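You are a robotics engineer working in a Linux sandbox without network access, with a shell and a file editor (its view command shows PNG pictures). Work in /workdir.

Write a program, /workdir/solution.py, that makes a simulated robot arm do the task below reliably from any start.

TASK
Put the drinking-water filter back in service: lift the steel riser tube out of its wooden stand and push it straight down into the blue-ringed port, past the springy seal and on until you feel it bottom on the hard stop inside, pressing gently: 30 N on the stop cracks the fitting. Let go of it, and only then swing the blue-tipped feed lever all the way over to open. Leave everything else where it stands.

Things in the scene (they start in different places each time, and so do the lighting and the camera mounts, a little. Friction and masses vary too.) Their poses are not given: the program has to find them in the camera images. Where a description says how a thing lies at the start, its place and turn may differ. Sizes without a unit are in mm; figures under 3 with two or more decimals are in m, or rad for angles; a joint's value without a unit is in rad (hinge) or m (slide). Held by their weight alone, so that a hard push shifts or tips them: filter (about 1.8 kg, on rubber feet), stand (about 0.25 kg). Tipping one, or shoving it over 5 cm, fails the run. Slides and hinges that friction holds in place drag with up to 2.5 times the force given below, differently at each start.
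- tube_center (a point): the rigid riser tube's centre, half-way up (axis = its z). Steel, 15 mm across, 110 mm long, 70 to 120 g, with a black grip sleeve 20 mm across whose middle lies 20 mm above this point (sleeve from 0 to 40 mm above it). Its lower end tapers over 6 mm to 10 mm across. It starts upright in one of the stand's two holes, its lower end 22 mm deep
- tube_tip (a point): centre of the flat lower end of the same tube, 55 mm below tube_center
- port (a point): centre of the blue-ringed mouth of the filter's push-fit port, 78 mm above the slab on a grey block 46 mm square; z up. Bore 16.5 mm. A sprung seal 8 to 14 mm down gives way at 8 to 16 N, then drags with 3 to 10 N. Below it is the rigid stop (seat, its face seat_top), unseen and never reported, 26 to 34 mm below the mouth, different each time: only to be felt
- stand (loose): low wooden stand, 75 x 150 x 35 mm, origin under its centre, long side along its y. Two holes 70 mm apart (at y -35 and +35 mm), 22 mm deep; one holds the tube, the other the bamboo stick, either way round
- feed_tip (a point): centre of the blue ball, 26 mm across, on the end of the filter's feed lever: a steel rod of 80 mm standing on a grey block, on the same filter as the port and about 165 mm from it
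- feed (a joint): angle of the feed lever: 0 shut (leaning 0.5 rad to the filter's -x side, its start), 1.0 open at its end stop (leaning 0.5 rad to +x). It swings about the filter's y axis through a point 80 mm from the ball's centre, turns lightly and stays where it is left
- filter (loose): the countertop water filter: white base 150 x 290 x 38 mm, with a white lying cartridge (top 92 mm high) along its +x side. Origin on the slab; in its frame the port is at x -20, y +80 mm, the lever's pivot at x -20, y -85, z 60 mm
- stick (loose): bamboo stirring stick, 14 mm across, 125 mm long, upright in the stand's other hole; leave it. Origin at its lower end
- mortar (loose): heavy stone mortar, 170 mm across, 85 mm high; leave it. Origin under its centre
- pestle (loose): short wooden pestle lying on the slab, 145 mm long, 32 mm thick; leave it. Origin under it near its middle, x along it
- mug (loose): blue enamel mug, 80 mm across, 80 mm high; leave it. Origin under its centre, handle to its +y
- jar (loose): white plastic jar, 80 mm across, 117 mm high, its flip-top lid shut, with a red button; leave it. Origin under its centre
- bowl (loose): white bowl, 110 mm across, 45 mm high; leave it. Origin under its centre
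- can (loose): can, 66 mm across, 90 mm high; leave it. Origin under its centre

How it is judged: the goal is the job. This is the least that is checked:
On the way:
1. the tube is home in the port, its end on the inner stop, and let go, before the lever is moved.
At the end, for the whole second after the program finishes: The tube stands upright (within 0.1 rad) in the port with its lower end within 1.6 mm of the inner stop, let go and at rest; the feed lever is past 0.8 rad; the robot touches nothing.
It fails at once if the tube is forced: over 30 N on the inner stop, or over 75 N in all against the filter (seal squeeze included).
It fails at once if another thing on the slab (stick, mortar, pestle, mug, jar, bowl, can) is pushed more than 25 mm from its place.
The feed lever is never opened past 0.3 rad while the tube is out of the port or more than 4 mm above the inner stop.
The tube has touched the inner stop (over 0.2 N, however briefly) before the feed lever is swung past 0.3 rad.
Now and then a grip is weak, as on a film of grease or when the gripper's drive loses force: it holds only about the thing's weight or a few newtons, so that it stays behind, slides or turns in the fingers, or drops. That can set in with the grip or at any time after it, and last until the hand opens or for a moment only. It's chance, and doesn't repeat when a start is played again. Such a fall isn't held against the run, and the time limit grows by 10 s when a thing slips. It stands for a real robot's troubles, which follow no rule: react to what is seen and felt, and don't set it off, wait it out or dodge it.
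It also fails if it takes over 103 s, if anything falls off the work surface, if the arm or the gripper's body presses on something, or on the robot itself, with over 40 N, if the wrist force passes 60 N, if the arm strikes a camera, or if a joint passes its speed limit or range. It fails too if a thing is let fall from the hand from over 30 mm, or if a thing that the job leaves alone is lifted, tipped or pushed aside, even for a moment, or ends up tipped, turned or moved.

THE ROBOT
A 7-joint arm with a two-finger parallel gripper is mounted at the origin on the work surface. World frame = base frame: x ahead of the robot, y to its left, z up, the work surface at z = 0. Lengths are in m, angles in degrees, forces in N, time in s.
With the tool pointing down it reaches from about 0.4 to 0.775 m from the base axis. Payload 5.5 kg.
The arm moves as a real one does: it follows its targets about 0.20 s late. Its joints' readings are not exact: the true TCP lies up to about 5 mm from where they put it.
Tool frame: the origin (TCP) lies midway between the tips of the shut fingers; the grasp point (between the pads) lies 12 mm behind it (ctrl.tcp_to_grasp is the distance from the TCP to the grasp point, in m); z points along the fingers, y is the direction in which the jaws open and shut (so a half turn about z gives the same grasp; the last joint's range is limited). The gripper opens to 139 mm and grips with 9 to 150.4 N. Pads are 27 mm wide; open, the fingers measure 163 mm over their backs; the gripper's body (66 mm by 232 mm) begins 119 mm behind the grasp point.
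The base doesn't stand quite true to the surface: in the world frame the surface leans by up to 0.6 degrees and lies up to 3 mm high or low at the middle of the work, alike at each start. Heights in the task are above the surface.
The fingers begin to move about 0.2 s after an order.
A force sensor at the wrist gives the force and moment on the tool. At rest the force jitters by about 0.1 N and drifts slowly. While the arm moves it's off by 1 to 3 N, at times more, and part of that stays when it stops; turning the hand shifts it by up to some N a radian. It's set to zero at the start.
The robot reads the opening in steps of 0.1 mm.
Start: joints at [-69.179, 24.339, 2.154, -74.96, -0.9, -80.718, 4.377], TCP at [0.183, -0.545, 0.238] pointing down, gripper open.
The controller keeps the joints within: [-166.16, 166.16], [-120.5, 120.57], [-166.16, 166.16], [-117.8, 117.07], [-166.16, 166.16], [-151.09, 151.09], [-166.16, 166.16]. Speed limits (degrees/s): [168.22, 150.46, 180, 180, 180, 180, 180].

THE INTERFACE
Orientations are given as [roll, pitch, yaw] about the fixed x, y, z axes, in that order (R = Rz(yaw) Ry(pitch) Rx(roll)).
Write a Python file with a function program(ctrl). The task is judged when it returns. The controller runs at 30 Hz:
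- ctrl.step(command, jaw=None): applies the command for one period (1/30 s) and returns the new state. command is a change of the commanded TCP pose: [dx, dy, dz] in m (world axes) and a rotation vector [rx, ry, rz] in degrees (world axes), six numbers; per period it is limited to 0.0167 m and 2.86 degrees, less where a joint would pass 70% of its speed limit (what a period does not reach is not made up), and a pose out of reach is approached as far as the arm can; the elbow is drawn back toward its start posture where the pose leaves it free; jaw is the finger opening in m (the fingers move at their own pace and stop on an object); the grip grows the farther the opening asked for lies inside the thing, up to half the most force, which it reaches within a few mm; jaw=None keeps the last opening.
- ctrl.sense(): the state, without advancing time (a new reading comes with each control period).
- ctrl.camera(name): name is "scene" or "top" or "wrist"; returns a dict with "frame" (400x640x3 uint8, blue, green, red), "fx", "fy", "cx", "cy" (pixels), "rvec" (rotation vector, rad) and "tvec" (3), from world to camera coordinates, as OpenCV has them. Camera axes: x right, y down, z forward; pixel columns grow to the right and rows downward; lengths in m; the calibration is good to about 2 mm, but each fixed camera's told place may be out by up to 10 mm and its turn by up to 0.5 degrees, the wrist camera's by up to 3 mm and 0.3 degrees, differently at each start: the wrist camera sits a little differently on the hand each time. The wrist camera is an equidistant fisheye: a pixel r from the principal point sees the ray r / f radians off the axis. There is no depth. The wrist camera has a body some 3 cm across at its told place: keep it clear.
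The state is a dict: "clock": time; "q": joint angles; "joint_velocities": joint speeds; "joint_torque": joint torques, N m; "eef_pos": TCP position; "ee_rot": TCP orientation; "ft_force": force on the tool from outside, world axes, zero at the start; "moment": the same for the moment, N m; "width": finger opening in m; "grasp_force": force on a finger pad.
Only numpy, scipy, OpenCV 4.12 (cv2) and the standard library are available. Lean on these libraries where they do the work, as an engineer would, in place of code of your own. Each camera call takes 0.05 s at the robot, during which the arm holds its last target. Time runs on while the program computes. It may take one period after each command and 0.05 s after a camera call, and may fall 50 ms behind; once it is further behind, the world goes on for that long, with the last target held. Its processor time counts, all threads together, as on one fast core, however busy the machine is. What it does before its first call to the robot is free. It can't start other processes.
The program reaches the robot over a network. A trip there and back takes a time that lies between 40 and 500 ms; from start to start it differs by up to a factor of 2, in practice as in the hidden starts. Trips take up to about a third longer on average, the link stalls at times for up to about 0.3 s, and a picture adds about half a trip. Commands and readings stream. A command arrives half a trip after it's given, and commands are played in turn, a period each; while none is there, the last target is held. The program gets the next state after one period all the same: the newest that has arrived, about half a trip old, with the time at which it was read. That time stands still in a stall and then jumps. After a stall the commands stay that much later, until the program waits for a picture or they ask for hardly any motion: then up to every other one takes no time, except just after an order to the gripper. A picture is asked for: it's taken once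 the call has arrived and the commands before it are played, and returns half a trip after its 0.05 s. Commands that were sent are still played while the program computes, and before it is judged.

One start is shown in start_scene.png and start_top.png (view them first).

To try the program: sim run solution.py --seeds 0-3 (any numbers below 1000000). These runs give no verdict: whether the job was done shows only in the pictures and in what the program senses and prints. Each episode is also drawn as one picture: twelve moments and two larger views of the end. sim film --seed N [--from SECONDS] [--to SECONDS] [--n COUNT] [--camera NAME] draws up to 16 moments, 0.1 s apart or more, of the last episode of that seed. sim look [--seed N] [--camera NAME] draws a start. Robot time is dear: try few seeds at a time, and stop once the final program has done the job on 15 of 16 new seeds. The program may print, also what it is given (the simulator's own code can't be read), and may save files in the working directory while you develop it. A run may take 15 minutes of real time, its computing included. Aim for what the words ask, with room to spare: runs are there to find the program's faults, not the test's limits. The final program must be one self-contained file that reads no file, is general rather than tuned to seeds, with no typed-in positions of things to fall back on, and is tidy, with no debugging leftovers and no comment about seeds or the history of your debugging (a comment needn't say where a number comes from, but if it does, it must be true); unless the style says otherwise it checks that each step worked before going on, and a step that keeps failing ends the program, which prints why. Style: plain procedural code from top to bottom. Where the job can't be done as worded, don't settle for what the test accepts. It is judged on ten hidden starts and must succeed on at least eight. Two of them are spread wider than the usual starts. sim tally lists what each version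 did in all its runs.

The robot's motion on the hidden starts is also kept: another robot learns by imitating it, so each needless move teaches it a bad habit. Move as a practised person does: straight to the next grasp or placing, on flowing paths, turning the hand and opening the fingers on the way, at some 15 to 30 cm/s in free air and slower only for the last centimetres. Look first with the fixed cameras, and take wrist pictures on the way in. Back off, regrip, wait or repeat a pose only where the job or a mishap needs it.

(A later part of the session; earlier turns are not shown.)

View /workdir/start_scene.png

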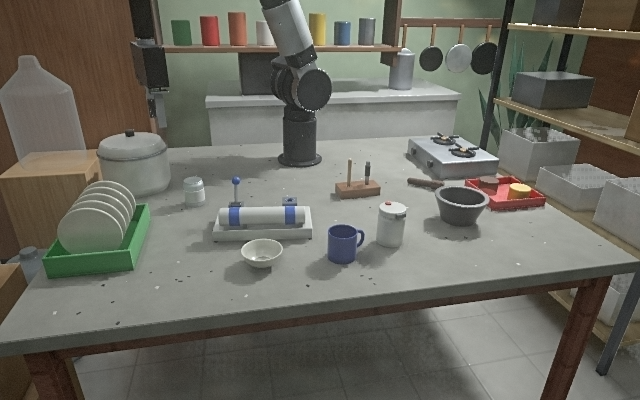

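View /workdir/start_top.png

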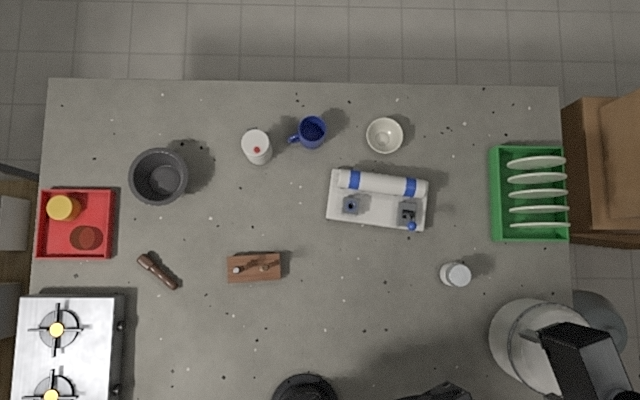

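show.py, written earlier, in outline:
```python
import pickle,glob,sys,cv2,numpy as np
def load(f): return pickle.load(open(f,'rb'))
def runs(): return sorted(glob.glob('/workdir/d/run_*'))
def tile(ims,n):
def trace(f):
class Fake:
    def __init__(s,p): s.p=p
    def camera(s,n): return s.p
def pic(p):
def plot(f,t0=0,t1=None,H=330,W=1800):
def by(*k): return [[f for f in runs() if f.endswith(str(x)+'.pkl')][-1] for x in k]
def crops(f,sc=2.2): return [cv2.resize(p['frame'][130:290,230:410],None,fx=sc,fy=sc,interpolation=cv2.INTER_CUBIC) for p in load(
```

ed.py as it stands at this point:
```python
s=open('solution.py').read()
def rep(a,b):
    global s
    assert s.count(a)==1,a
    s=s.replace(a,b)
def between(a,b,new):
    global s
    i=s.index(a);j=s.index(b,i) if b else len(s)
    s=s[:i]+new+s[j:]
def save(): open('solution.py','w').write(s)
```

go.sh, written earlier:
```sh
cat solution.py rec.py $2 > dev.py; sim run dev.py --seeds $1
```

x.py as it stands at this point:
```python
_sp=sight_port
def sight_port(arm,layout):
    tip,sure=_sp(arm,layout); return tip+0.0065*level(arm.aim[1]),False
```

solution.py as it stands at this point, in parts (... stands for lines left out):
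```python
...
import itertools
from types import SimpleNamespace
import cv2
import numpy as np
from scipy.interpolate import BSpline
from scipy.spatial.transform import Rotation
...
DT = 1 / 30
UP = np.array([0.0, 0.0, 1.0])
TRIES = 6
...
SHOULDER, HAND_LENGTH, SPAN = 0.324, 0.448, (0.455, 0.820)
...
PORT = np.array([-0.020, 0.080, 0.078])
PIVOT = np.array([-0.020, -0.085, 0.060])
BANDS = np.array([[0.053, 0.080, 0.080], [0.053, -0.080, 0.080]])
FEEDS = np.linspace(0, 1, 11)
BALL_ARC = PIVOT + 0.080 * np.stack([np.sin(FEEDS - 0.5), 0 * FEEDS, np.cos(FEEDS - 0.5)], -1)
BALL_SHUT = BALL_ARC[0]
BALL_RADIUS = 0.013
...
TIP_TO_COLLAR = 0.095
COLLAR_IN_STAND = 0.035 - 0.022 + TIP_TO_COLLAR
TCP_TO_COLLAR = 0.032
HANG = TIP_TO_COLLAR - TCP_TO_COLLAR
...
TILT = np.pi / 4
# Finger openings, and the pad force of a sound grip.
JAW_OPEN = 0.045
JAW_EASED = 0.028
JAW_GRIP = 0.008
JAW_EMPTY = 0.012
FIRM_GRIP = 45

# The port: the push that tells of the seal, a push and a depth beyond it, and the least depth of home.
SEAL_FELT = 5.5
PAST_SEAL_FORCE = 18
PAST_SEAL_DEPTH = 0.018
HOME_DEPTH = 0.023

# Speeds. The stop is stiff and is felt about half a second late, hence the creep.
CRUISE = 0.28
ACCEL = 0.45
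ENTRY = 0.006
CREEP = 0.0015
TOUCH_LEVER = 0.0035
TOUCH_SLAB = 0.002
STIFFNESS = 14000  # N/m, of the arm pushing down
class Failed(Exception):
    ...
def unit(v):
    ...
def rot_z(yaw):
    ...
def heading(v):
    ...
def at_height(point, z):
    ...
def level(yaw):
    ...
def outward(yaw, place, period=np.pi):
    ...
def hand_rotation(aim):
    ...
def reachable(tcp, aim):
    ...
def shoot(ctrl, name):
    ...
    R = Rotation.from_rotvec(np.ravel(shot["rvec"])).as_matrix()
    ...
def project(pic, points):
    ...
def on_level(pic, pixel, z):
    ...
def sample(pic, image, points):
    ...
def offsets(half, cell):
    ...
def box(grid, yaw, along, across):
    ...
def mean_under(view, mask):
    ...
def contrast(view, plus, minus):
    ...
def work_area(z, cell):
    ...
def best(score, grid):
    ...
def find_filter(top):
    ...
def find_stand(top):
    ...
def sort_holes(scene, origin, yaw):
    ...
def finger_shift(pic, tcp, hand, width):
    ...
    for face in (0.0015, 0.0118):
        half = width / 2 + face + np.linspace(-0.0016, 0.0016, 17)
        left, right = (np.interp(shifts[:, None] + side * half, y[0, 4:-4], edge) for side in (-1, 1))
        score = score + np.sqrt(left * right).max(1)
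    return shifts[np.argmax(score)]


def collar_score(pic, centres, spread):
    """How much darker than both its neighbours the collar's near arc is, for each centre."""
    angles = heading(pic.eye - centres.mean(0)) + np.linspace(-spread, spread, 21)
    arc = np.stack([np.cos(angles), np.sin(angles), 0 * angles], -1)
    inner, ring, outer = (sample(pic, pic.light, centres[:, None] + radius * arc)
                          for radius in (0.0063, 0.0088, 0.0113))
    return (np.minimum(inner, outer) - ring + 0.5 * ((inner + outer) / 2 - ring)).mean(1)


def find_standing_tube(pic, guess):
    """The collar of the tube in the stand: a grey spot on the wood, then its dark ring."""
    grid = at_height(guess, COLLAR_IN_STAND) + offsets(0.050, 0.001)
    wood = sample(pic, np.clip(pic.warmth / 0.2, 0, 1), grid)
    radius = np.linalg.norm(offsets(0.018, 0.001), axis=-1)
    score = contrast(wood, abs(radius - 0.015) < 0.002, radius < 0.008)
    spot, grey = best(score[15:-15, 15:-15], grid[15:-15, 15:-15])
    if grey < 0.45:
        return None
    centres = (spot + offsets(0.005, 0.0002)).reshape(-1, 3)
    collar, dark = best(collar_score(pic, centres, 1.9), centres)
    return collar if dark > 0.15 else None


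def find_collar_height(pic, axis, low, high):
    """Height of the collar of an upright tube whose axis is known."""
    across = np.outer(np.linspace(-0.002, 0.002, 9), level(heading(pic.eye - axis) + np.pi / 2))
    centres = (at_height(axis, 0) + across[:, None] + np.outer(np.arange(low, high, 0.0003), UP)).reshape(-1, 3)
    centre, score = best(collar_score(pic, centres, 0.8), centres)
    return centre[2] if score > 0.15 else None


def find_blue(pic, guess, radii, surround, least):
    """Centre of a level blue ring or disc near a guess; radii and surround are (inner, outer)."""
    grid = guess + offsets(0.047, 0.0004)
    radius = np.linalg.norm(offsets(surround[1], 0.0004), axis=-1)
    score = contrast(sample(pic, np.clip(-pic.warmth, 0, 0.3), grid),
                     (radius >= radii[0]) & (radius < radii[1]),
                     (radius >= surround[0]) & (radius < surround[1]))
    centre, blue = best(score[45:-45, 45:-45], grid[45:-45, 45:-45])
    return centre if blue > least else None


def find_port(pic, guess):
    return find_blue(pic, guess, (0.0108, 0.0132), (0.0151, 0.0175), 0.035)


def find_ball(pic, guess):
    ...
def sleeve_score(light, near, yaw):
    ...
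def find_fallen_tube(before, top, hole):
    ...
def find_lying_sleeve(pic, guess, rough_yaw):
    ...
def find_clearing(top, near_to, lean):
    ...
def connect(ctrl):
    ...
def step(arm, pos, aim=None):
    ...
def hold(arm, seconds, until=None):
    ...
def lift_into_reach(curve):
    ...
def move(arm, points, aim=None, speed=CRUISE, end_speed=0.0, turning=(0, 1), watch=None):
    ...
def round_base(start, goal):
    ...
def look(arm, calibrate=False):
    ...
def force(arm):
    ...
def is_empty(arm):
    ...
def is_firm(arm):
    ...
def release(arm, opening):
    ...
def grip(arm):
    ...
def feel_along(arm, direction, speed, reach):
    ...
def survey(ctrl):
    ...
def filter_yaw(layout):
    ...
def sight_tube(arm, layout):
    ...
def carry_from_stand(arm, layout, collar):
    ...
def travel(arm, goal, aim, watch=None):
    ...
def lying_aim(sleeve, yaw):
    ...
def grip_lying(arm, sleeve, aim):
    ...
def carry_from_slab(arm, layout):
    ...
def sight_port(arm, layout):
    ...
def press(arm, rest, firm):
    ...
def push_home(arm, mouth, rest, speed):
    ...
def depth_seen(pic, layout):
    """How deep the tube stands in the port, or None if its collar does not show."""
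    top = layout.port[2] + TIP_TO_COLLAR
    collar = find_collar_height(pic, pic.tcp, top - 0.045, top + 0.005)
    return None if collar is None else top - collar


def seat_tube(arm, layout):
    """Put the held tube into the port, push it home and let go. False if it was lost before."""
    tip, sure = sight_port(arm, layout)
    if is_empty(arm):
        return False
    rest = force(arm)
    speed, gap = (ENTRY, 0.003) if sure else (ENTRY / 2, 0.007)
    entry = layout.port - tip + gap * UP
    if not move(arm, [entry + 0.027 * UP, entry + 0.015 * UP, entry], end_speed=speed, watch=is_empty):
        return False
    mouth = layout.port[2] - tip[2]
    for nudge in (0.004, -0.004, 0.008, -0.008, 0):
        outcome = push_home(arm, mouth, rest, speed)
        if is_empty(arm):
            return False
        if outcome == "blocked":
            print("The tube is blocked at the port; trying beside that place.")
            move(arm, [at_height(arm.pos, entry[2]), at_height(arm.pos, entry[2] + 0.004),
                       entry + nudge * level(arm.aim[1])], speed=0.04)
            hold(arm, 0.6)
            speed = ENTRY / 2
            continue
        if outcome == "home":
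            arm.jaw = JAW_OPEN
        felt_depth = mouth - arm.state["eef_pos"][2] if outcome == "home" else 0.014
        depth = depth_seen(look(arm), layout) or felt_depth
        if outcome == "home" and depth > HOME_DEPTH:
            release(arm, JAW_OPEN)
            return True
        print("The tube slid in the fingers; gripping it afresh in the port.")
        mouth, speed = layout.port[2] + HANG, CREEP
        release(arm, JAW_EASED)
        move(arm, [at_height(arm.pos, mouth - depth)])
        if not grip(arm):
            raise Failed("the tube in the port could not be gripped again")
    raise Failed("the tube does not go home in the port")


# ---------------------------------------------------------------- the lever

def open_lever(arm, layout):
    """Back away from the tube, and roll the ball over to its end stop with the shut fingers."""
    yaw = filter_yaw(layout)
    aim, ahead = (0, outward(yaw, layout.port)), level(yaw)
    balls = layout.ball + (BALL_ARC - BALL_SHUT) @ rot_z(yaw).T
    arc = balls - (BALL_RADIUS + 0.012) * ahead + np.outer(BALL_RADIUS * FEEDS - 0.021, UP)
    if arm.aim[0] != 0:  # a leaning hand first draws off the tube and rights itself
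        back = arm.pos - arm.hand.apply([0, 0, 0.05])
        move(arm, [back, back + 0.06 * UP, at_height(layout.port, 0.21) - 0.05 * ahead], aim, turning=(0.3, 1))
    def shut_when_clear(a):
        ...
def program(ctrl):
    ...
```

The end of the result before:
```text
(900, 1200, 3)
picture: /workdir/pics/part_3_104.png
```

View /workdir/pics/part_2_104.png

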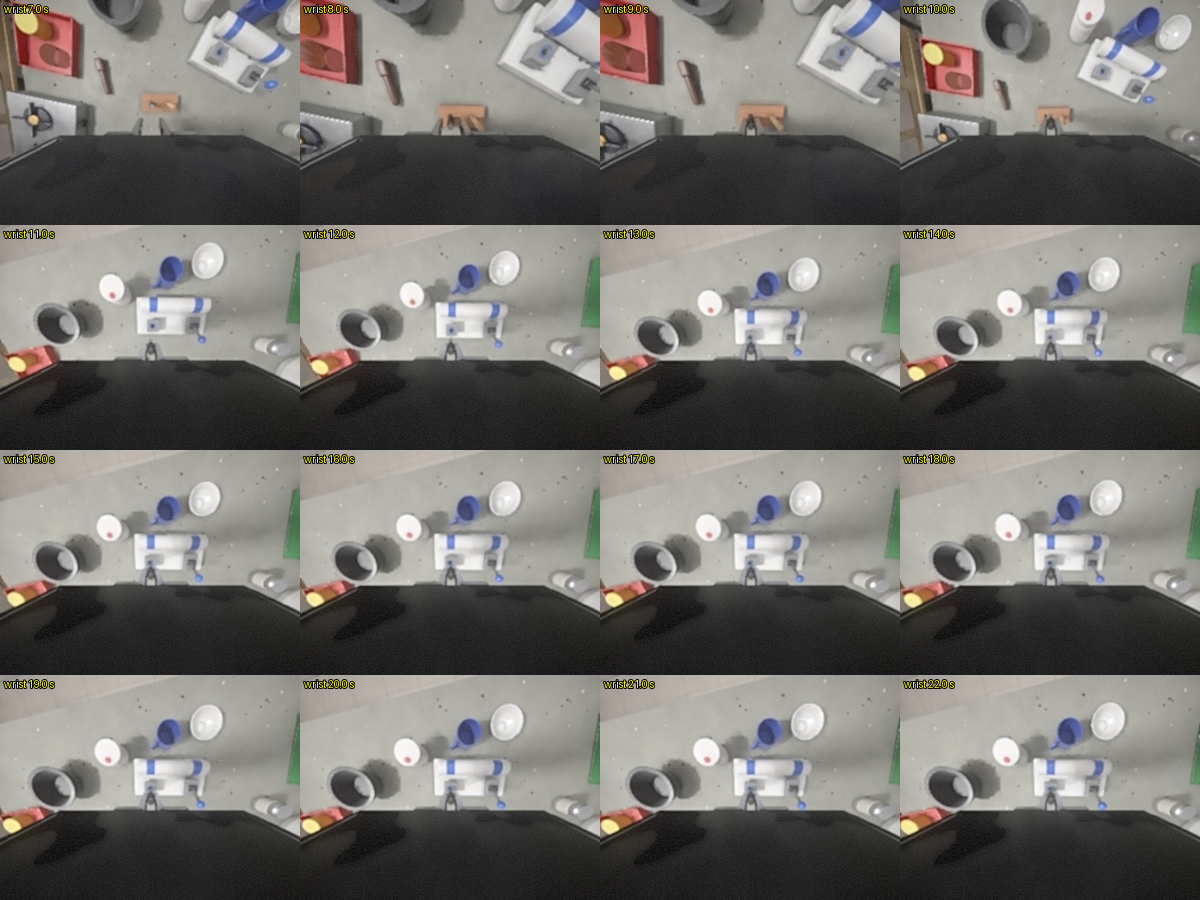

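```bash
cd /workdir; sim film --seed 104 --from 22 --to 37 --n 16 --camera wrist; python3 -c "
import cv2,numpy as np
from show import tile
o=[]
for f in ('part_2_104','part_4_104'):
    im=cv2.imread(f'pics/{f}.png')
    o+=[cv2.resize(im[r*225+90:r*225+140,c*300+127:c*300+177],(240,240),interpolation=cv2.INTER_CUBIC) for r in range(4) for c in range(4)]
e=cv2.imread('pics/film_41_104.png')
cv2.imwrite('m.png',np.vstack([tile(o,8),cv2.copyMakeBorder(cv2.resize(e[870:950,260:345],(510,480),interpolation=cv2.INTER_CUBIC),0,0,0,1410,0)]))"; sh go.sh 104; python3 -c "
from show import *
f=runs()[-1];c=crops(f);cv2.imwrite('m2.png',np.vstack([plot(f,W=1584),tile(c[:8],4)]))"
```

View /workdir/m.png

View /workdir/m2.png

```text
picture: /workdir/pics/part_4_104.png
seed 104: ran (29.83 s, 0.31 s of it while the program computed)
  peaks (forces smoothed over 0.04 s; joint_speed as a share of its limit): {'wrist_N': 22.41, 'joint_speed': 0.19}
  printed:
    Bottomed 27 mm down, 12 N above the seal's drag of 10 N.
    The tube is home and the feed lever is open.
    /workdir/d/run_1799221646569.pkl
seed 104 drawn, picture: /workdir/pics/film_42_104.png
1 run
```

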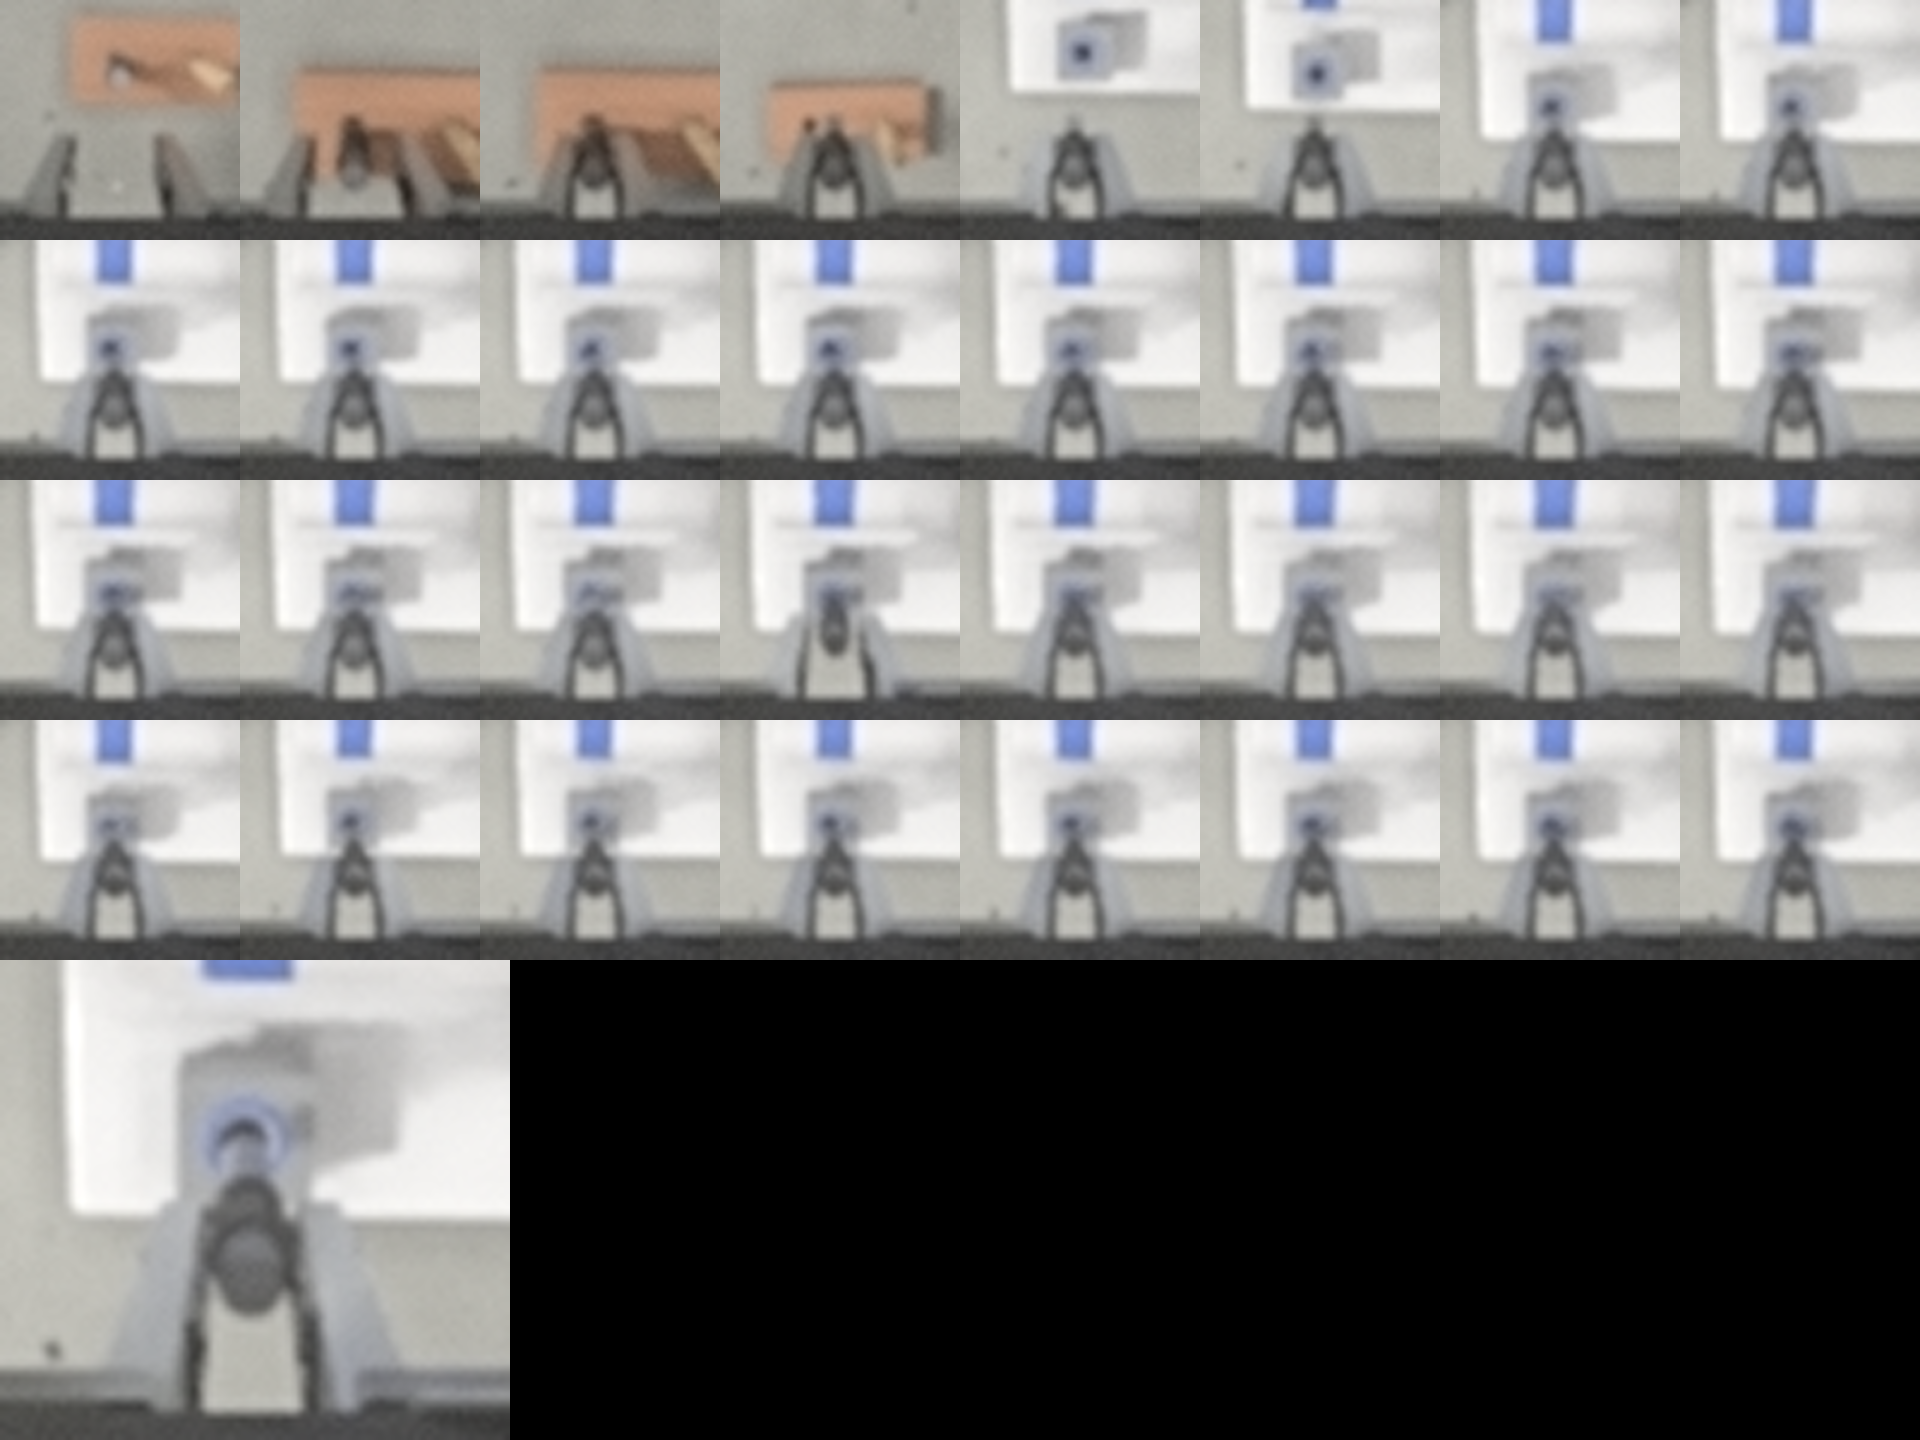

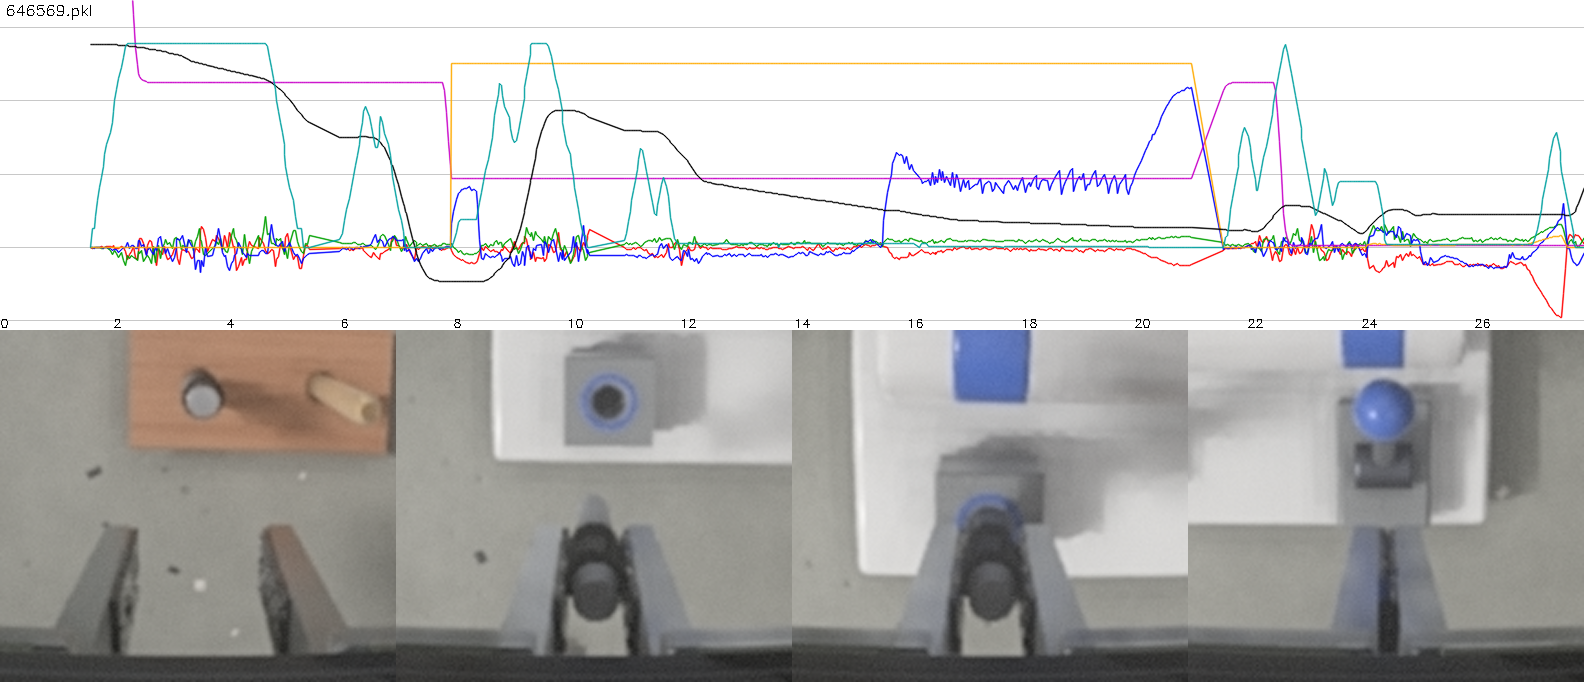

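```bash
cd /workdir; cat > hand.py <<'E'
from show import *
import solution as S
def cues(q,C):
    h=S.heading(q.eye-C.mean(0))
    def arc(dz,r,a0,sp):
        a=h+a0+np.linspace(-sp,sp,15);return S.sample(q,q.light,C[:,None]+dz*S.UP+r*np.stack([np.cos(a),np.sin(a),0*a],-1))
    ridge=S.collar_score(q,C,.8)
    stub=(arc(0,.0063,0,.8)-arc(0,.0088,0,.8)).mean(1)
    rim=np.abs((arc(.015,.0088,np.pi,.9)-arc(.015,.0062,np.pi,.9)).mean(1))
    low=(arc(-.04,.0115,0,.6)-arc(-.04,.0085,0,.6)).mean(1)
    return ridge,stub,rim,low
rows=[]
for f in runs()[4:]:
    D=load(f);W=[p for p in D['pics'] if p['name']=='wrist'];q0=pic(W[0]);s0=W[0]['state'];from scipy.spatial.transform import Rotation as R
    H0=R.from_euler('xyz',s0['ee_rot'],degrees=True);cR=q0.R@H0.as_matrix();cA=H0.inv().apply(q0.eye-s0['eef_pos']);sh=None
    for p in W[1:]:
        q=pic(p);H=q.R.T@cR;tcp=q.eye-H@cA
        if sh is None: sh=S.finger_shift(q,tcp,H,p['state']['width']);continue
        w=D['log'][p['k']-1][2]['width']
        if not .017<w<.022: continue
        q.eye=q.eye-sh*H[:,1];z=np.arange(-.02,.06,.0003);a=S.level(S.heading(q.eye-tcp)+np.pi/2)
        rows.append((f[-10:-4],z,np.array([cues(q,tcp+np.outer(z,S.UP)+a*d) for d in np.linspace(-.002,.002,9)]),round(H[2,2],1)))
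pickle.dump(rows,open('rows.pkl','wb'))
E
python3 hand.py; cat > ev.py <<'E'
import pickle,numpy as np
for n,z,c,t in pickle.load(open('rows.pkl','rb')):
    o=[]
    for sc in (c[:,0], c[:,0]+np.minimum(c[:,1],.4)+np.minimum(c[:,2],.4)+np.minimum(c[:,3],.4)):
        sc=sc.max(0);k=sc.argmax();r=np.where(abs(z-z[k])>.007,sc,-9);o.append('%5.1f %.2f | %5.1f %.2f'%(z[k]*1e3,sc[k],z[r.argmax()]*1e3,r.max()))
    j=c[:,0,k].argmax();print(n,t,'   '.join(o),c[j,:,k].round(2))
E
python3 ev.py
```

```text
014612 -1.0  27.4 0.84 |  49.9 0.08    27.1 1.89 |  52.3 0.71 [0.84 0.68 0.39 0.26]
014612 -1.0  28.9 0.83 |  -9.2 0.09    28.3 1.58 |  42.1 0.50 [ 0.82  0.55  0.39 -0.03]
024000 -1.0  26.5 0.81 |  47.2 0.06    26.2 1.79 |  45.1 0.60 [0.81 0.69 0.28 0.3 ]
024000 -1.0  27.7 0.73 |  48.1 0.08    27.1 1.49 |  45.1 0.51 [0.72 0.6  0.32 0.04]
028696 -1.0  17.5 1.11 |  39.4 0.05    17.5 2.19 |  57.4 0.89 [1.11 0.74 0.44 0.28]
028696 -1.0  18.7 1.09 | -20.0 0.04    18.1 1.90 |  53.8 0.75 [1.07 0.72 0.38 0.05]
035128 -1.0  30.7 1.19 |  -3.8 0.02    30.7 2.32 |  56.2 0.64 [1.19 1.   0.44 0.33]
035128 -1.0  42.4 1.29 | -15.2 0.26    42.4 1.78 |  59.8 0.74 [1.29 1.02 0.01 0.08]
373700 -1.0  27.4 1.06 |  46.3 0.09    27.1 2.15 |  46.6 0.75 [1.05 0.71 0.4  0.31]
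373700 -1.0  27.4 0.96 |  -9.8 0.07    27.7 1.41 |  -9.5 0.61 [0.96 0.83 0.   0.06]
377534 -1.0  30.4 0.29 |  13.0 0.14    30.4 1.18 |  46.9 0.77 [0.29 0.32 0.33 0.19]
377534 -1.0  30.4 0.23 |  12.1 0.14    30.1 0.85 |  47.5 0.74 [0.22 0.26 0.34 0.01]
379592 -1.0  27.7 1.23 |  55.3 0.11    27.7 2.43 |  55.3 0.72 [1.23 1.   0.43 0.43]
379592 -1.0  27.1 1.21 |  -6.8 0.07    27.1 2.16 |  57.1 0.55 [1.21 1.12 0.39 0.16]
381000 -1.0  28.3 0.90 |  -7.7 0.04    28.6 1.74 |  48.1 0.71 [0.89 0.78 0.08 0.37]
381000 -1.0  28.3 0.94 |  -7.1 0.10    28.6 1.56 |  -8.6 0.42 [0.92 0.76 0.07 0.17]
409318 -1.0  31.3 0.57 |  -3.5 0.08    31.9 1.66 |  50.2 0.60 [0.56 0.51 0.44 0.31]
409318 -1.0  31.3 0.48 |  -3.8 0.07    31.9 1.38 |  54.1 0.50 [0.48 0.51 0.42 0.1 ]
412842 -1.0  29.8 0.50 |  37.0 0.07    29.8 1.54 |  45.4 0.83 [0.5  0.43 0.34 0.23]
412842 -1.0  28.9 0.33 |  44.8 0.13    29.2 1.18 |  46.0 0.87 [0.32 0.42 0.33 0.07]
419481 -1.0  30.7 0.27 |  13.6 0.07    30.7 1.20 |  51.7 0.54 [0.27 0.33 0.4  0.2 ]
419481 -1.0  28.6 0.21 |  10.0 0.08    29.8 0.90 |  50.8 0.52 [0.19 0.29 0.43 0.02]
420501 -1.0  29.8 0.42 |  49.9 0.10    30.1 1.48 |  50.2 0.74 [0.41 0.42 0.59 0.27]
420501 -1.0  30.1 0.39 |  50.2 0.09    30.4 1.23 |  50.2 0.61 [0.38 0.4  0.51 0.05]
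831482 -1.0  31.6 1.19 |  -4.4 0.06    31.3 2.28 |  48.1 0.77 [1.17 0.86 0.38 0.33]
831482 -1.0  32.5 1.30 |  -4.7 0.12    32.5 1.89 |  48.7 0.59 [1.3  0.91 0.12 0.07]
863013 -1.0  25.6 0.44 |  59.8 0.33    26.8 1.44 |  38.8 0.89 [0.39 0.51 0.53 0.26]
991265 -1.0  29.5 1.03 |  -6.2 0.05    29.8 2.18 |  46.3 0.72 [1.03 0.85 0.42 0.35]
991265 -1.0  29.5 1.07 |  -6.2 0.11    29.8 1.95 |  -6.8 0.53 [1.07 1.02 0.42 0.09]
107229 -0.7  34.6 0.25 |  26.8 0.08    34.6 1.21 |  46.0 0.72 [0.25 0.48 0.16 0.43]
107229 -0.7  35.8 0.47 |  -1.4 0.10    35.2 1.41 |   9.7 0.77 [0.45 0.57 0.28 0.27]
398083 -1.0  29.5 0.72 |  -3.8 0.05    29.5 1.66 |  47.8 0.63 [0.72 0.6  0.25 0.28]
398083 -1.0  38.5 0.71 |   1.6 0.08    38.2 1.59 |   2.8 0.43 [0.7  0.57 0.3  0.19]
398083 -1.0  31.3 0.65 |  -2.3 0.05    31.3 1.46 |  51.7 0.46 [0.65 0.59 0.27 0.15]
437564 -1.0  29.5 0.75 |  12.4 0.39    29.8 1.95 |  54.1 0.87 [0.75 0.93 0.42 0.39]
437564 -1.0  30.4 0.81 |  13.6 0.19    30.4 1.69 |  -2.3 0.70 [0.81 0.96 0.47 0.08]
437564 -1.0  31.9 0.79 |  11.5 0.26    32.5 1.72 |  13.3 1.10 [0.79 0.89 0.41 0.13]
476972 -1.0  28.3 1.29 |  -7.4 0.04    28.3 2.46 |  53.2 0.55 [1.29 1.11 0.49 0.37]
476972 -1.0  28.3 1.23 |  -8.0 0.09    28.3 2.21 |   6.4 0.59 [1.23 1.12 0.46 0.18]
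947308 -0.7  31.0 0.26 |  39.4 0.13    39.4 0.88 |  31.0 0.71 [0.13 0.34 0.01 0.46]
947308 -0.7  39.4 0.35 |   2.5 0.12    39.4 1.12 |   1.9 0.56 [0.35 0.5  0.06 0.31]
991407 -1.0  45.4 0.16 |  54.4 0.12    32.2 0.84 |  55.9 0.81 [0.04 0.12 0.46 0.29]
991407 -0.7  -0.8 1.23 | -20.0 0.14    -0.2 1.37 |  36.7 0.88 [ 1.22  1.19  0.08 -0.32]
298055 -1.0  42.7 0.25 |  -4.1 0.11    42.7 0.94 |  35.5 0.85 [ 0.25  0.36  0.31 -0.  ]
298055 -0.7  34.9 0.45 |  11.5 0.29    34.9 1.48 |   9.4 0.90 [0.45 0.81 0.24 0.64]
298055 -0.7  -4.7 0.51 |  33.1 0.40    33.1 1.44 |  -5.0 1.21 [0.4  0.74 0.24 0.45]
399954 -0.7  23.8 0.18 |  10.9 0.08    26.8 0.78 |  41.8 0.66 [0.04 0.38 0.06 0.3 ]
399954 -0.7  29.8 0.21 |  -7.4 0.14    29.2 1.24 |   4.3 0.75 [0.18 0.45 0.35 0.29]
646569 -1.0  28.0 0.28 |  -2.6 0.26    28.0 1.48 |  -3.2 0.63 [0.28 0.48 0.68 0.44]
646569 -1.0  27.1 0.19 |  -1.7 0.10    29.8 1.14 |  54.7 0.44 [0.16 0.37 0.54 0.21]
```

```bash
cd /workdir; python3 - <<'E'
from ed import *
between("def collar_score","def find_standing_tube",'''def arc_light(pic, centres, radius, spread, far=False):
    """Brightness along a level arc about each centre, on the side toward the camera or the far one."""
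    angles = heading(pic.eye - centres.mean(0)) + np.pi * far + np.linspace(-spread, spread, 21)
    arc = np.stack([np.cos(angles), np.sin(angles), 0 * angles], -1)
    return sample(pic, pic.light, centres[:, None] + radius * arc)


def collar_score(pic, centres, spread):
    """How much darker than both its neighbours the collar's near arc is, for each centre."""
    inner, ring, outer = (arc_light(pic, centres, radius, spread) for radius in (0.0063, 0.0088, 0.0113))
    return (np.minimum(inner, outer) - ring + 0.5 * ((inner + outer) / 2 - ring)).mean(1)


''')
between("def find_collar_height","def find_blue",'''def find_collar_height(pic, axis, low, high):
    """Height of the collar of an upright tube whose axis is known, from the tube's whole outline."""
    across = np.outer(np.linspace(-0.002, 0.002, 9), level(heading(pic.eye - axis) + np.pi / 2))
    centres = (at_height(axis, 0) + across[:, None] + np.outer(np.arange(low, high, 0.0003), UP)).reshape(-1, 3)

    def edge(rise, bright, dark, spread, far=False):
        first, second = (arc_light(pic, centres + rise * UP, radius, spread, far) for radius in (bright, dark))
        return (first - second).mean(1)

    steel_in_collar = edge(0, 0.0063, 0.0088, 0.8)
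    top_rim = np.abs(edge(0.015, 0.0088, 0.0062, 0.9, far=True))
    sleeve_foot = edge(-0.040, 0.0115, 0.0085, 0.6)
    fit = collar_score(pic, centres, 0.8) + np.minimum([steel_in_collar, top_rim, sleeve_foot], 0.4).sum(0)
    centre, score = best(fit, centres)
    return centre[2] if score > 0.7 else None


''')
between("def sight_port","def press",'''def tip_in_hand(pic):
    """The held tube's tip from the TCP, and whether it is seen to hang as it was gripped.

    In the picture a shift toward the camera looks like a slide down the fingers:
    a small difference is taken for the first, anything beyond for the second.
    """
    collar = find_collar_height(pic, pic.tcp, pic.tcp[2] - 0.020, pic.tcp[2] + 0.060)
    low = 0 if collar is None else pic.tcp[2] + TCP_TO_COLLAR - collar
    shift = np.clip(low, -0.005, 0.005)
    tip = 0.3 * shift * unit(at_height(pic.eye - pic.tcp, 0)) - (HANG + low - shift) * UP
    return tip, collar is not None and abs(low) < 0.008


def sight_port(arm, layout):
    """Refine the places of the port and the ball, and return the picture that showed them."""
    for _ in range(TRIES):
        pic = look(arm)
        port, ball = find_port(pic, layout.port), find_ball(pic, layout.ball)
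        if port is not None and ball is not None:
            layout.port, layout.ball = port, ball
            return pic
    raise Failed("the wrist camera does not show the port and the ball")


''')
rep("top - 0.045, top + 0.005)","top - 0.045, top + 0.015)")
between("def seat_tube","# ---------------------------------------------------------------- the lever",'''def seat_tube(arm, layout):
    """Put the held tube into the port, push it home and let go. False if it was lost before."""
    tip, sure = tip_in_hand(sight_port(arm, layout))
    if is_empty(arm):
        return False
    rest = force(arm)
    speed, gap = (ENTRY, 0.003) if sure and arm.aim[0] == 0 else (ENTRY / 2, 0.007)
    entry = layout.port - tip + gap * UP
    if not move(arm, [entry + 0.027 * UP, entry + 0.015 * UP, entry], end_speed=speed, watch=is_empty):
        return False
    mouth = layout.port[2] - tip[2]
    nudges = itertools.cycle([0.004, -0.004, 0.008, -0.008])
    for _ in range(TRIES):
        outcome = push_home(arm, mouth, rest, speed)
        if is_empty(arm):
            return False
        if outcome == "home":
            arm.jaw = JAW_OPEN
            felt_depth = mouth - arm.state["eef_pos"][2]
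            depth = depth_seen(look(arm), layout) or felt_depth
            if depth > HOME_DEPTH:
                release(arm, JAW_OPEN)
                return True
        elif outcome == "slipped":
            depth = depth_seen(look(arm), layout) or SEAL_DEPTH
            outcome = "slipped" if depth > 0.008 else "blocked"

        if outcome == "blocked":
            print("The tube has not gone into the port; trying beside that place.")
            move(arm, [at_height(arm.pos, mouth + 0.010)], speed=0.04)
            tip, _ = tip_in_hand(look(arm))
            mouth, speed = layout.port[2] - tip[2], ENTRY / 2
            move(arm, [layout.port - tip + 0.007 * UP + next(nudges) * level(arm.aim[1])], speed=0.04)
        else:
            print("The tube slid in the fingers; gripping it afresh in the port.")
            mouth, speed = layout.port[2] + HANG, CREEP
            release(arm, JAW_EASED)
            move(arm, [at_height(arm.pos, mouth - depth)])
            if not grip(arm):
                raise Failed("the tube in the port could not be gripped again")
    raise Failed("the tube does not go home in the port")


''')
between("# The port: the push","# Speeds.",'''# The port: the depth and push at which the seal is felt, a depth and push
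# that lie beyond it, and the least depth that counts as home.
SEAL_DEPTH, SEAL_FELT = 0.014, 5.5
PAST_SEAL_DEPTH, PAST_SEAL_FORCE = 0.018, 18
HOME_DEPTH = 0.023

''')
save()
E
cat > x.py <<'E'
_t=tip_in_hand;_n=[0]
def tip_in_hand(pic):
    tip,sure=_t(pic);_n[0]+=1;print('tip',tip.round(4),sure)
    return (tip-0.028*UP,False) if _n[0]==1 else (tip,sure)
E
sh go.sh 104 x.py; (cat inj_port.py; echo DEPTH=0.006) > x.py; sh go.sh 26 x.py
```

```text
seed 104: ran (49.64 s, 0.51 s of it while the program computed)
  peaks (forces smoothed over 0.04 s; joint_speed as a share of its limit): {'wrist_N': 20.4, 'joint_speed': 0.19}
  printed:
    tip [ 0.0015 -0.0003 -0.0686] False
    The tube has not gone into the port; trying beside that place.
    tip [ 0.0015 -0.0003 -0.0677] False
    Bottomed 25 mm down, 12 N above the seal's drag of 10 N.
    The tube is home and the feed lever is open.
    /workdir/d/run_1799221769748.pkl
seed 104 drawn, picture: /workdir/pics/film_43_104.png
1 run
seed 26: ran (41.48 s, 0.47 s of it while the program computed)
  peaks (forces smoothed over 0.04 s; joint_speed as a share of its limit): {'wrist_N': 22.99, 'joint_speed': 0.35}
  printed:
    The tube slid in the fingers; gripping it afresh in the port.
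    Bottomed 36 mm down, 14 N above the seal's drag of 9 N.
    The tube is home and the feed lever is open.
    /workdir/d/run_1799221823299.pkl
seed 26 drawn, picture: /workdir/pics/film_44_26.png
1 run
```

```bash
cd /workdir; python3 -c "
from show import *
T=trace(by(769748)[0]);k=(T['w']<.022)&(T['w']>.017)&(T['g']<45)&(T['t']>8.2)&(T['t']<14);print('weak at',T['t'][k].round(2),T['g'][k].round(0))"; md5sum solution.py; sim run solution.py --seeds 200-207
```

```text
weak at [9.3  9.33 9.36 9.36 9.38] [18. 11. 10. 10.  9.]
b8568fe88b7a02ee6788b2bd1f4d786a  solution.py
seed 200: ran (30.41 s, 0.7 s of it while the program computed)
  peaks (forces smoothed over 0.04 s; joint_speed as a share of its limit): {'wrist_N': 19.78, 'joint_speed': 0.19}
  printed:
    Bottomed 29 mm down, 11 N above the seal's drag of 9 N.
    The tube is home and the feed lever is open.
seed 201: ran (28.64 s, 0.88 s of it while the program computed)
  peaks (forces smoothed over 0.04 s; joint_speed as a share of its limit): {'wrist_N': 21.86, 'joint_speed': 0.22}
  printed:
    Bottomed 28 mm down, 12 N above the seal's drag of 10 N.
    The tube is home and the feed lever is open.
seed 202: ran (31.15 s, 0.67 s of it while the program computed)
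  peaks (forces smoothed over 0.04 s; joint_speed as a share of its limit): {'wrist_N': 22.14, 'joint_speed': 0.2}
  printed:
    Bottomed 30 mm down, 14 N above the seal's drag of 9 N.
    The tube is home and the feed lever is open.
seed 203: ran (27.74 s, 0.58 s of it while the program computed)
  peaks (forces smoothed over 0.04 s; joint_speed as a share of its limit): {'wrist_N': 24.11, 'joint_speed': 0.2}
  printed:
    Bottomed 25 mm down, 13 N above the seal's drag of 11 N.
    The tube is home and the feed lever is open.
seed 204: ran (40.72 s, 0.24 s of it while the program computed)
  peaks (forces smoothed over 0.04 s; joint_speed as a share of its limit): {'wrist_N': 21.62, 'joint_speed': 0.42}
  printed:
    The tube slid in the fingers; gripping it afresh in the port.
    Bottomed 31 mm down, 13 N above the seal's drag of 9 N.
    The tube is home and the feed lever is open.
seed 205: ran (41.0 s, 0.34 s of it while the program computed)
  peaks (forces smoothed over 0.04 s; joint_speed as a share of its limit): {'wrist_N': 23.89, 'joint_speed': 0.2}
  printed:
    The tube slid in the fingers; gripping it afresh in the port.
    Bottomed 30 mm down, 15 N above the seal's drag of 9 N.
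    The tube is home and the feed lever is open.
seed 206: ran (30.73 s, 0.41 s of it while the program computed)
  peaks (forces smoothed over 0.04 s; joint_speed as a share of its limit): {'wrist_N': 25.58, 'joint_speed': 0.17}
  printed:
    Bottomed 30 mm down, 15 N above the seal's drag of 11 N.
    The tube is home and the feed lever is open.
seed 207: ran (31.41 s, 0.68 s of it while the program computed)
  peaks (forces smoothed over 0.04 s; joint_speed as a share of its limit): {'wrist_N': 23.57, 'joint_speed': 0.29}
  printed:
    Bottomed 31 mm down, 14 N above the seal's drag of 10 N.
    The tube is home and the feed lever is open.
seed 200 drawn, picture: /workdir/pics/film_52_200.png
seed 201 drawn, picture: /workdir/pics/film_52_201.png
seed 202 drawn, picture: /workdir/pics/film_52_202.png
seed 203 drawn, picture: /workdir/pics/film_52_203.png
seed 204 drawn, picture: /workdir/pics/film_52_204.png
seed 205 drawn, picture: /workdir/pics/film_52_205.png
seed 206 drawn, picture: /workdir/pics/film_52_206.png
seed 207 drawn, picture: /workdir/pics/film_52_207.png
8 run
```

```bash
cd /workdir; sim run solution.py --seeds 208-215 | grep -v drawn; sim tally | tail -4; python3 -c "
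import cv2,glob,numpy as np
from show import tile
o=[]
for s in range(200,216):
    f=sorted(glob.glob(f'pics/film_*_{s}.png'))[-1];im=cv2.resize(cv2.imread(f)[810:950,150:400],None,fx=1.9,fy=1.9,interpolation=cv2.INTER_CUBIC);cv2.putText(im,str(s),(5,20),0,.7,(0,255,255),2);o.append(im)
cv2.imwrite('m.png',tile(o,4))"
```

View /workdir/m.png

```text
seed 208: ran (28.22 s, 0.4 s of it while the program computed)
  peaks (forces smoothed over 0.04 s; joint_speed as a share of its limit): {'wrist_N': 22.29, 'joint_speed': 0.16}
  printed:
    Bottomed 27 mm down, 12 N above the seal's drag of 11 N.
    The tube is home and the feed lever is open.
seed 209: ran (29.53 s, 0.37 s of it while the program computed)
  peaks (forces smoothed over 0.04 s; joint_speed as a share of its limit): {'wrist_N': 20.63, 'joint_speed': 0.2}
  printed:
    Bottomed 26 mm down, 12 N above the seal's drag of 8 N.
    The tube is home and the feed lever is open.
seed 210: ran (30.59 s, 0.47 s of it while the program computed)
  peaks (forces smoothed over 0.04 s; joint_speed as a share of its limit): {'wrist_N': 19.91, 'joint_speed': 0.18}
  printed:
    Bottomed 25 mm down, 11 N above the seal's drag of 9 N.
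    The tube is home and the feed lever is open.
seed 211: ran (33.57 s, 0.34 s of it while the program computed)
  peaks (forces smoothed over 0.04 s; joint_speed as a share of its limit): {'wrist_N': 22.8, 'joint_speed': 0.21}
  printed:
    Bottomed 33 mm down, 14 N above the seal's drag of 9 N.
    The tube is home and the feed lever is open.
seed 212: ran (33.54 s, 0.27 s of it while the program computed)
  peaks (forces smoothed over 0.04 s; joint_speed as a share of its limit): {'wrist_N': 22.32, 'joint_speed': 0.17}
  printed:
    Bottomed 32 mm down, 12 N above the seal's drag of 11 N.
    The tube is home and the feed lever is open.
seed 213: ran (29.25 s, 0.41 s of it while the program computed)
  peaks (forces smoothed over 0.04 s; joint_speed as a share of its limit): {'wrist_N': 22.25, 'joint_speed': 0.19}
  printed:
    Bottomed 28 mm down, 15 N above the seal's drag of 9 N.
    The tube is home and the feed lever is open.
seed 214: ran (30.12 s, 0.53 s of it while the program computed)
  peaks (forces smoothed over 0.04 s; joint_speed as a share of its limit): {'wrist_N': 21.95, 'joint_speed': 0.27}
  printed:
    Bottomed 28 mm down, 11 N above the seal's drag of 11 N.
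    The tube is home and the feed lever is open.
seed 215: ran (28.45 s, 0.31 s of it while the program computed)
  peaks (forces smoothed over 0.04 s; joint_speed as a share of its limit): {'wrist_N': 27.03, 'joint_speed': 0.19}
  printed:
    Bottomed 26 mm down, 16 N above the seal's drag of 11 N.
    The tube is home and the feed lever is open.
8 run
version 16, dev.py: 1 runs, on seeds 104; peak wrist force 22 N, highest fall 0 mm, largest shift of a thing to be left alone 0 mm
version 17, dev.py: 1 runs, on seeds 104; peak wrist force 20 N, highest fall 0 mm, largest shift of a thing to be left alone 0 mm
version 18, dev.py: 1 runs, on seeds 26; peak wrist force 23 N, highest fall 0 mm, largest shift of a thing to be left alone 0 mm
version 19, solution.py as it stands: 16 runs, on seeds 200-215; peak wrist force 27 N, highest fall 0 mm, largest shift of a thing to be left alone 0 mm
```

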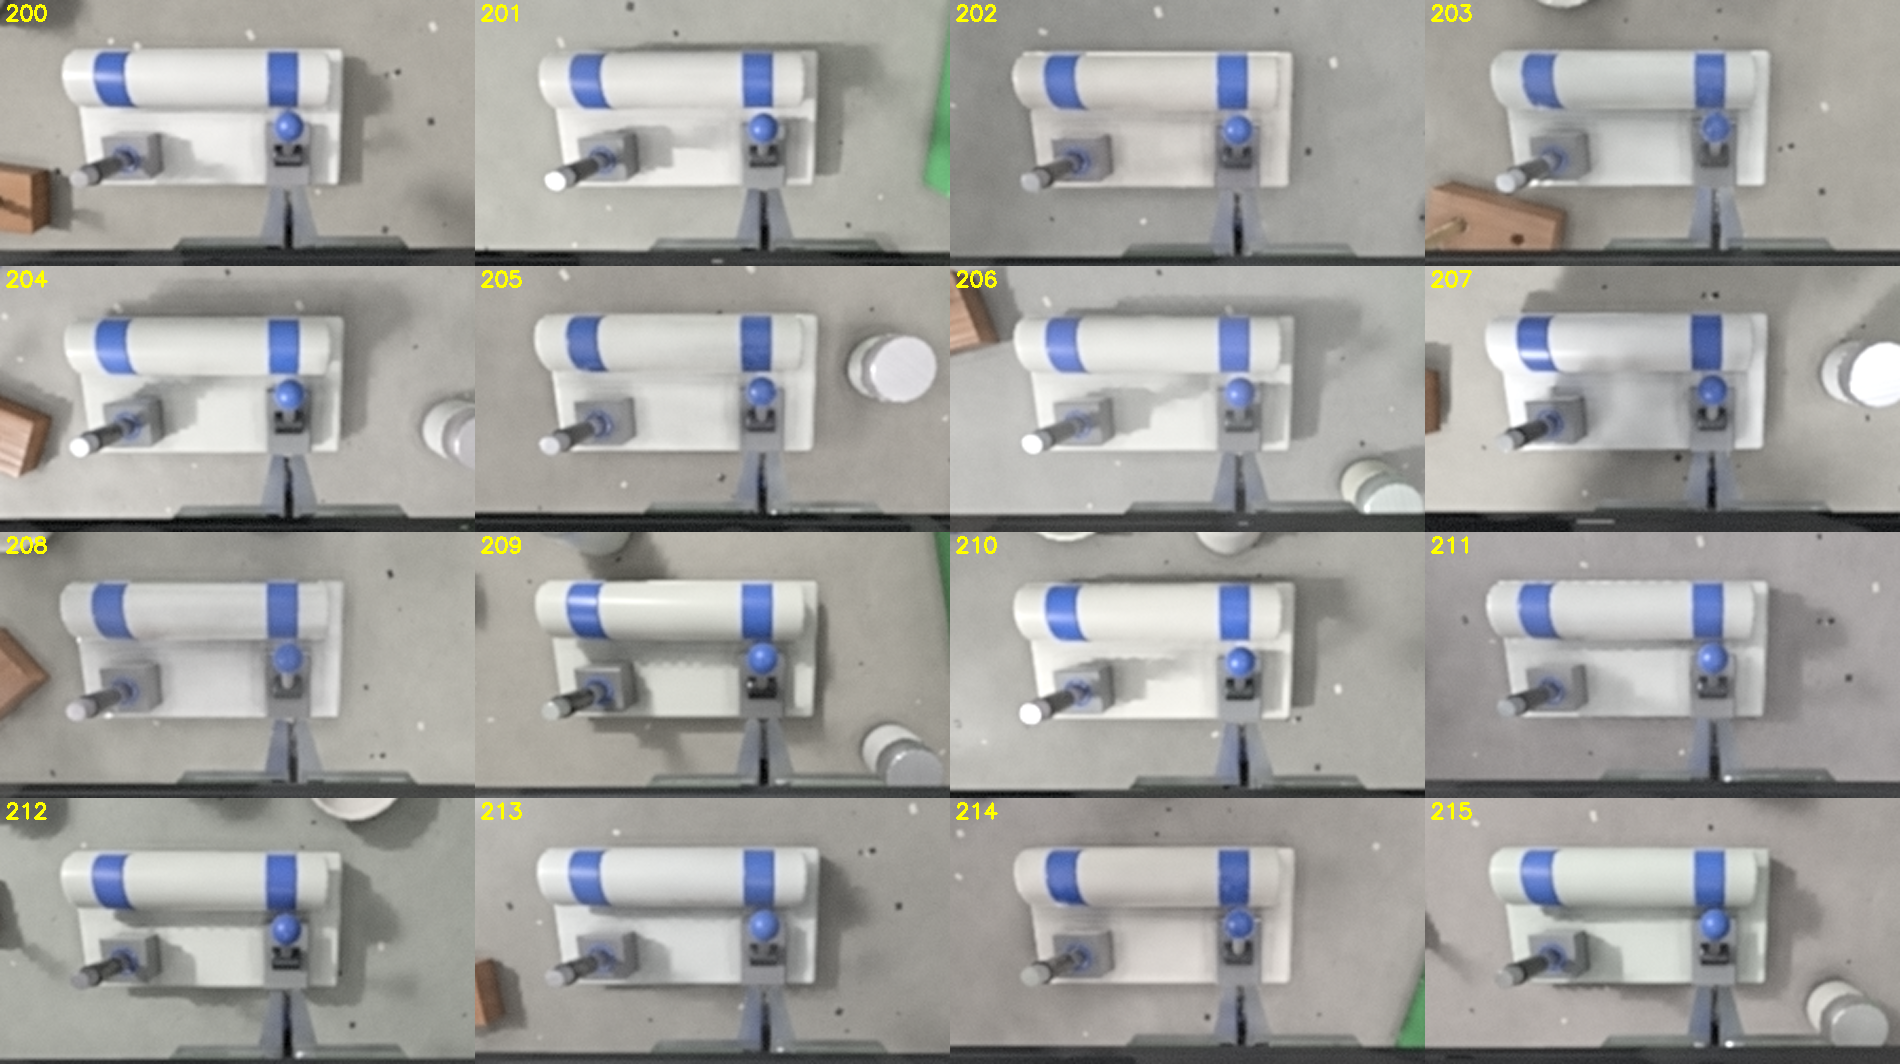

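```bash
cd /workdir; md5sum solution.py; python3 - <<'E'
import ast,builtins,symtable
src=open('solution.py').read();t=symtable.symtable(src,'s','exec');g={s.get_name() for s in t.get_symbols()};used=set()
def walk(x):
    for c in x.get_children():
        for s in c.get_symbols():
            if s.is_global(): used.add(s.get_name())
        walk(c)
walk(t);used|={s.get_name() for s in t.get_symbols() if s.is_referenced()}
print('undefined',[u for u in used if u not in g and not hasattr(builtins,u)],'unused',g-used-{'program'})
E
grep -n -i "seed\|debug\|open(\|pickle" solution.py; wc -l solution.py; mkdir -p dev && for f in *.py *.sh m.png m2.png rows.pkl d; do [ "$f" = solution.py ] || mv "$f" dev/; done; ls
```

```text
b8568fe88b7a02ee6788b2bd1f4d786a  solution.py
undefined [] unused set()
831 solution.py
dev
pics
solution.py
start_scene.png
start_top.png
```

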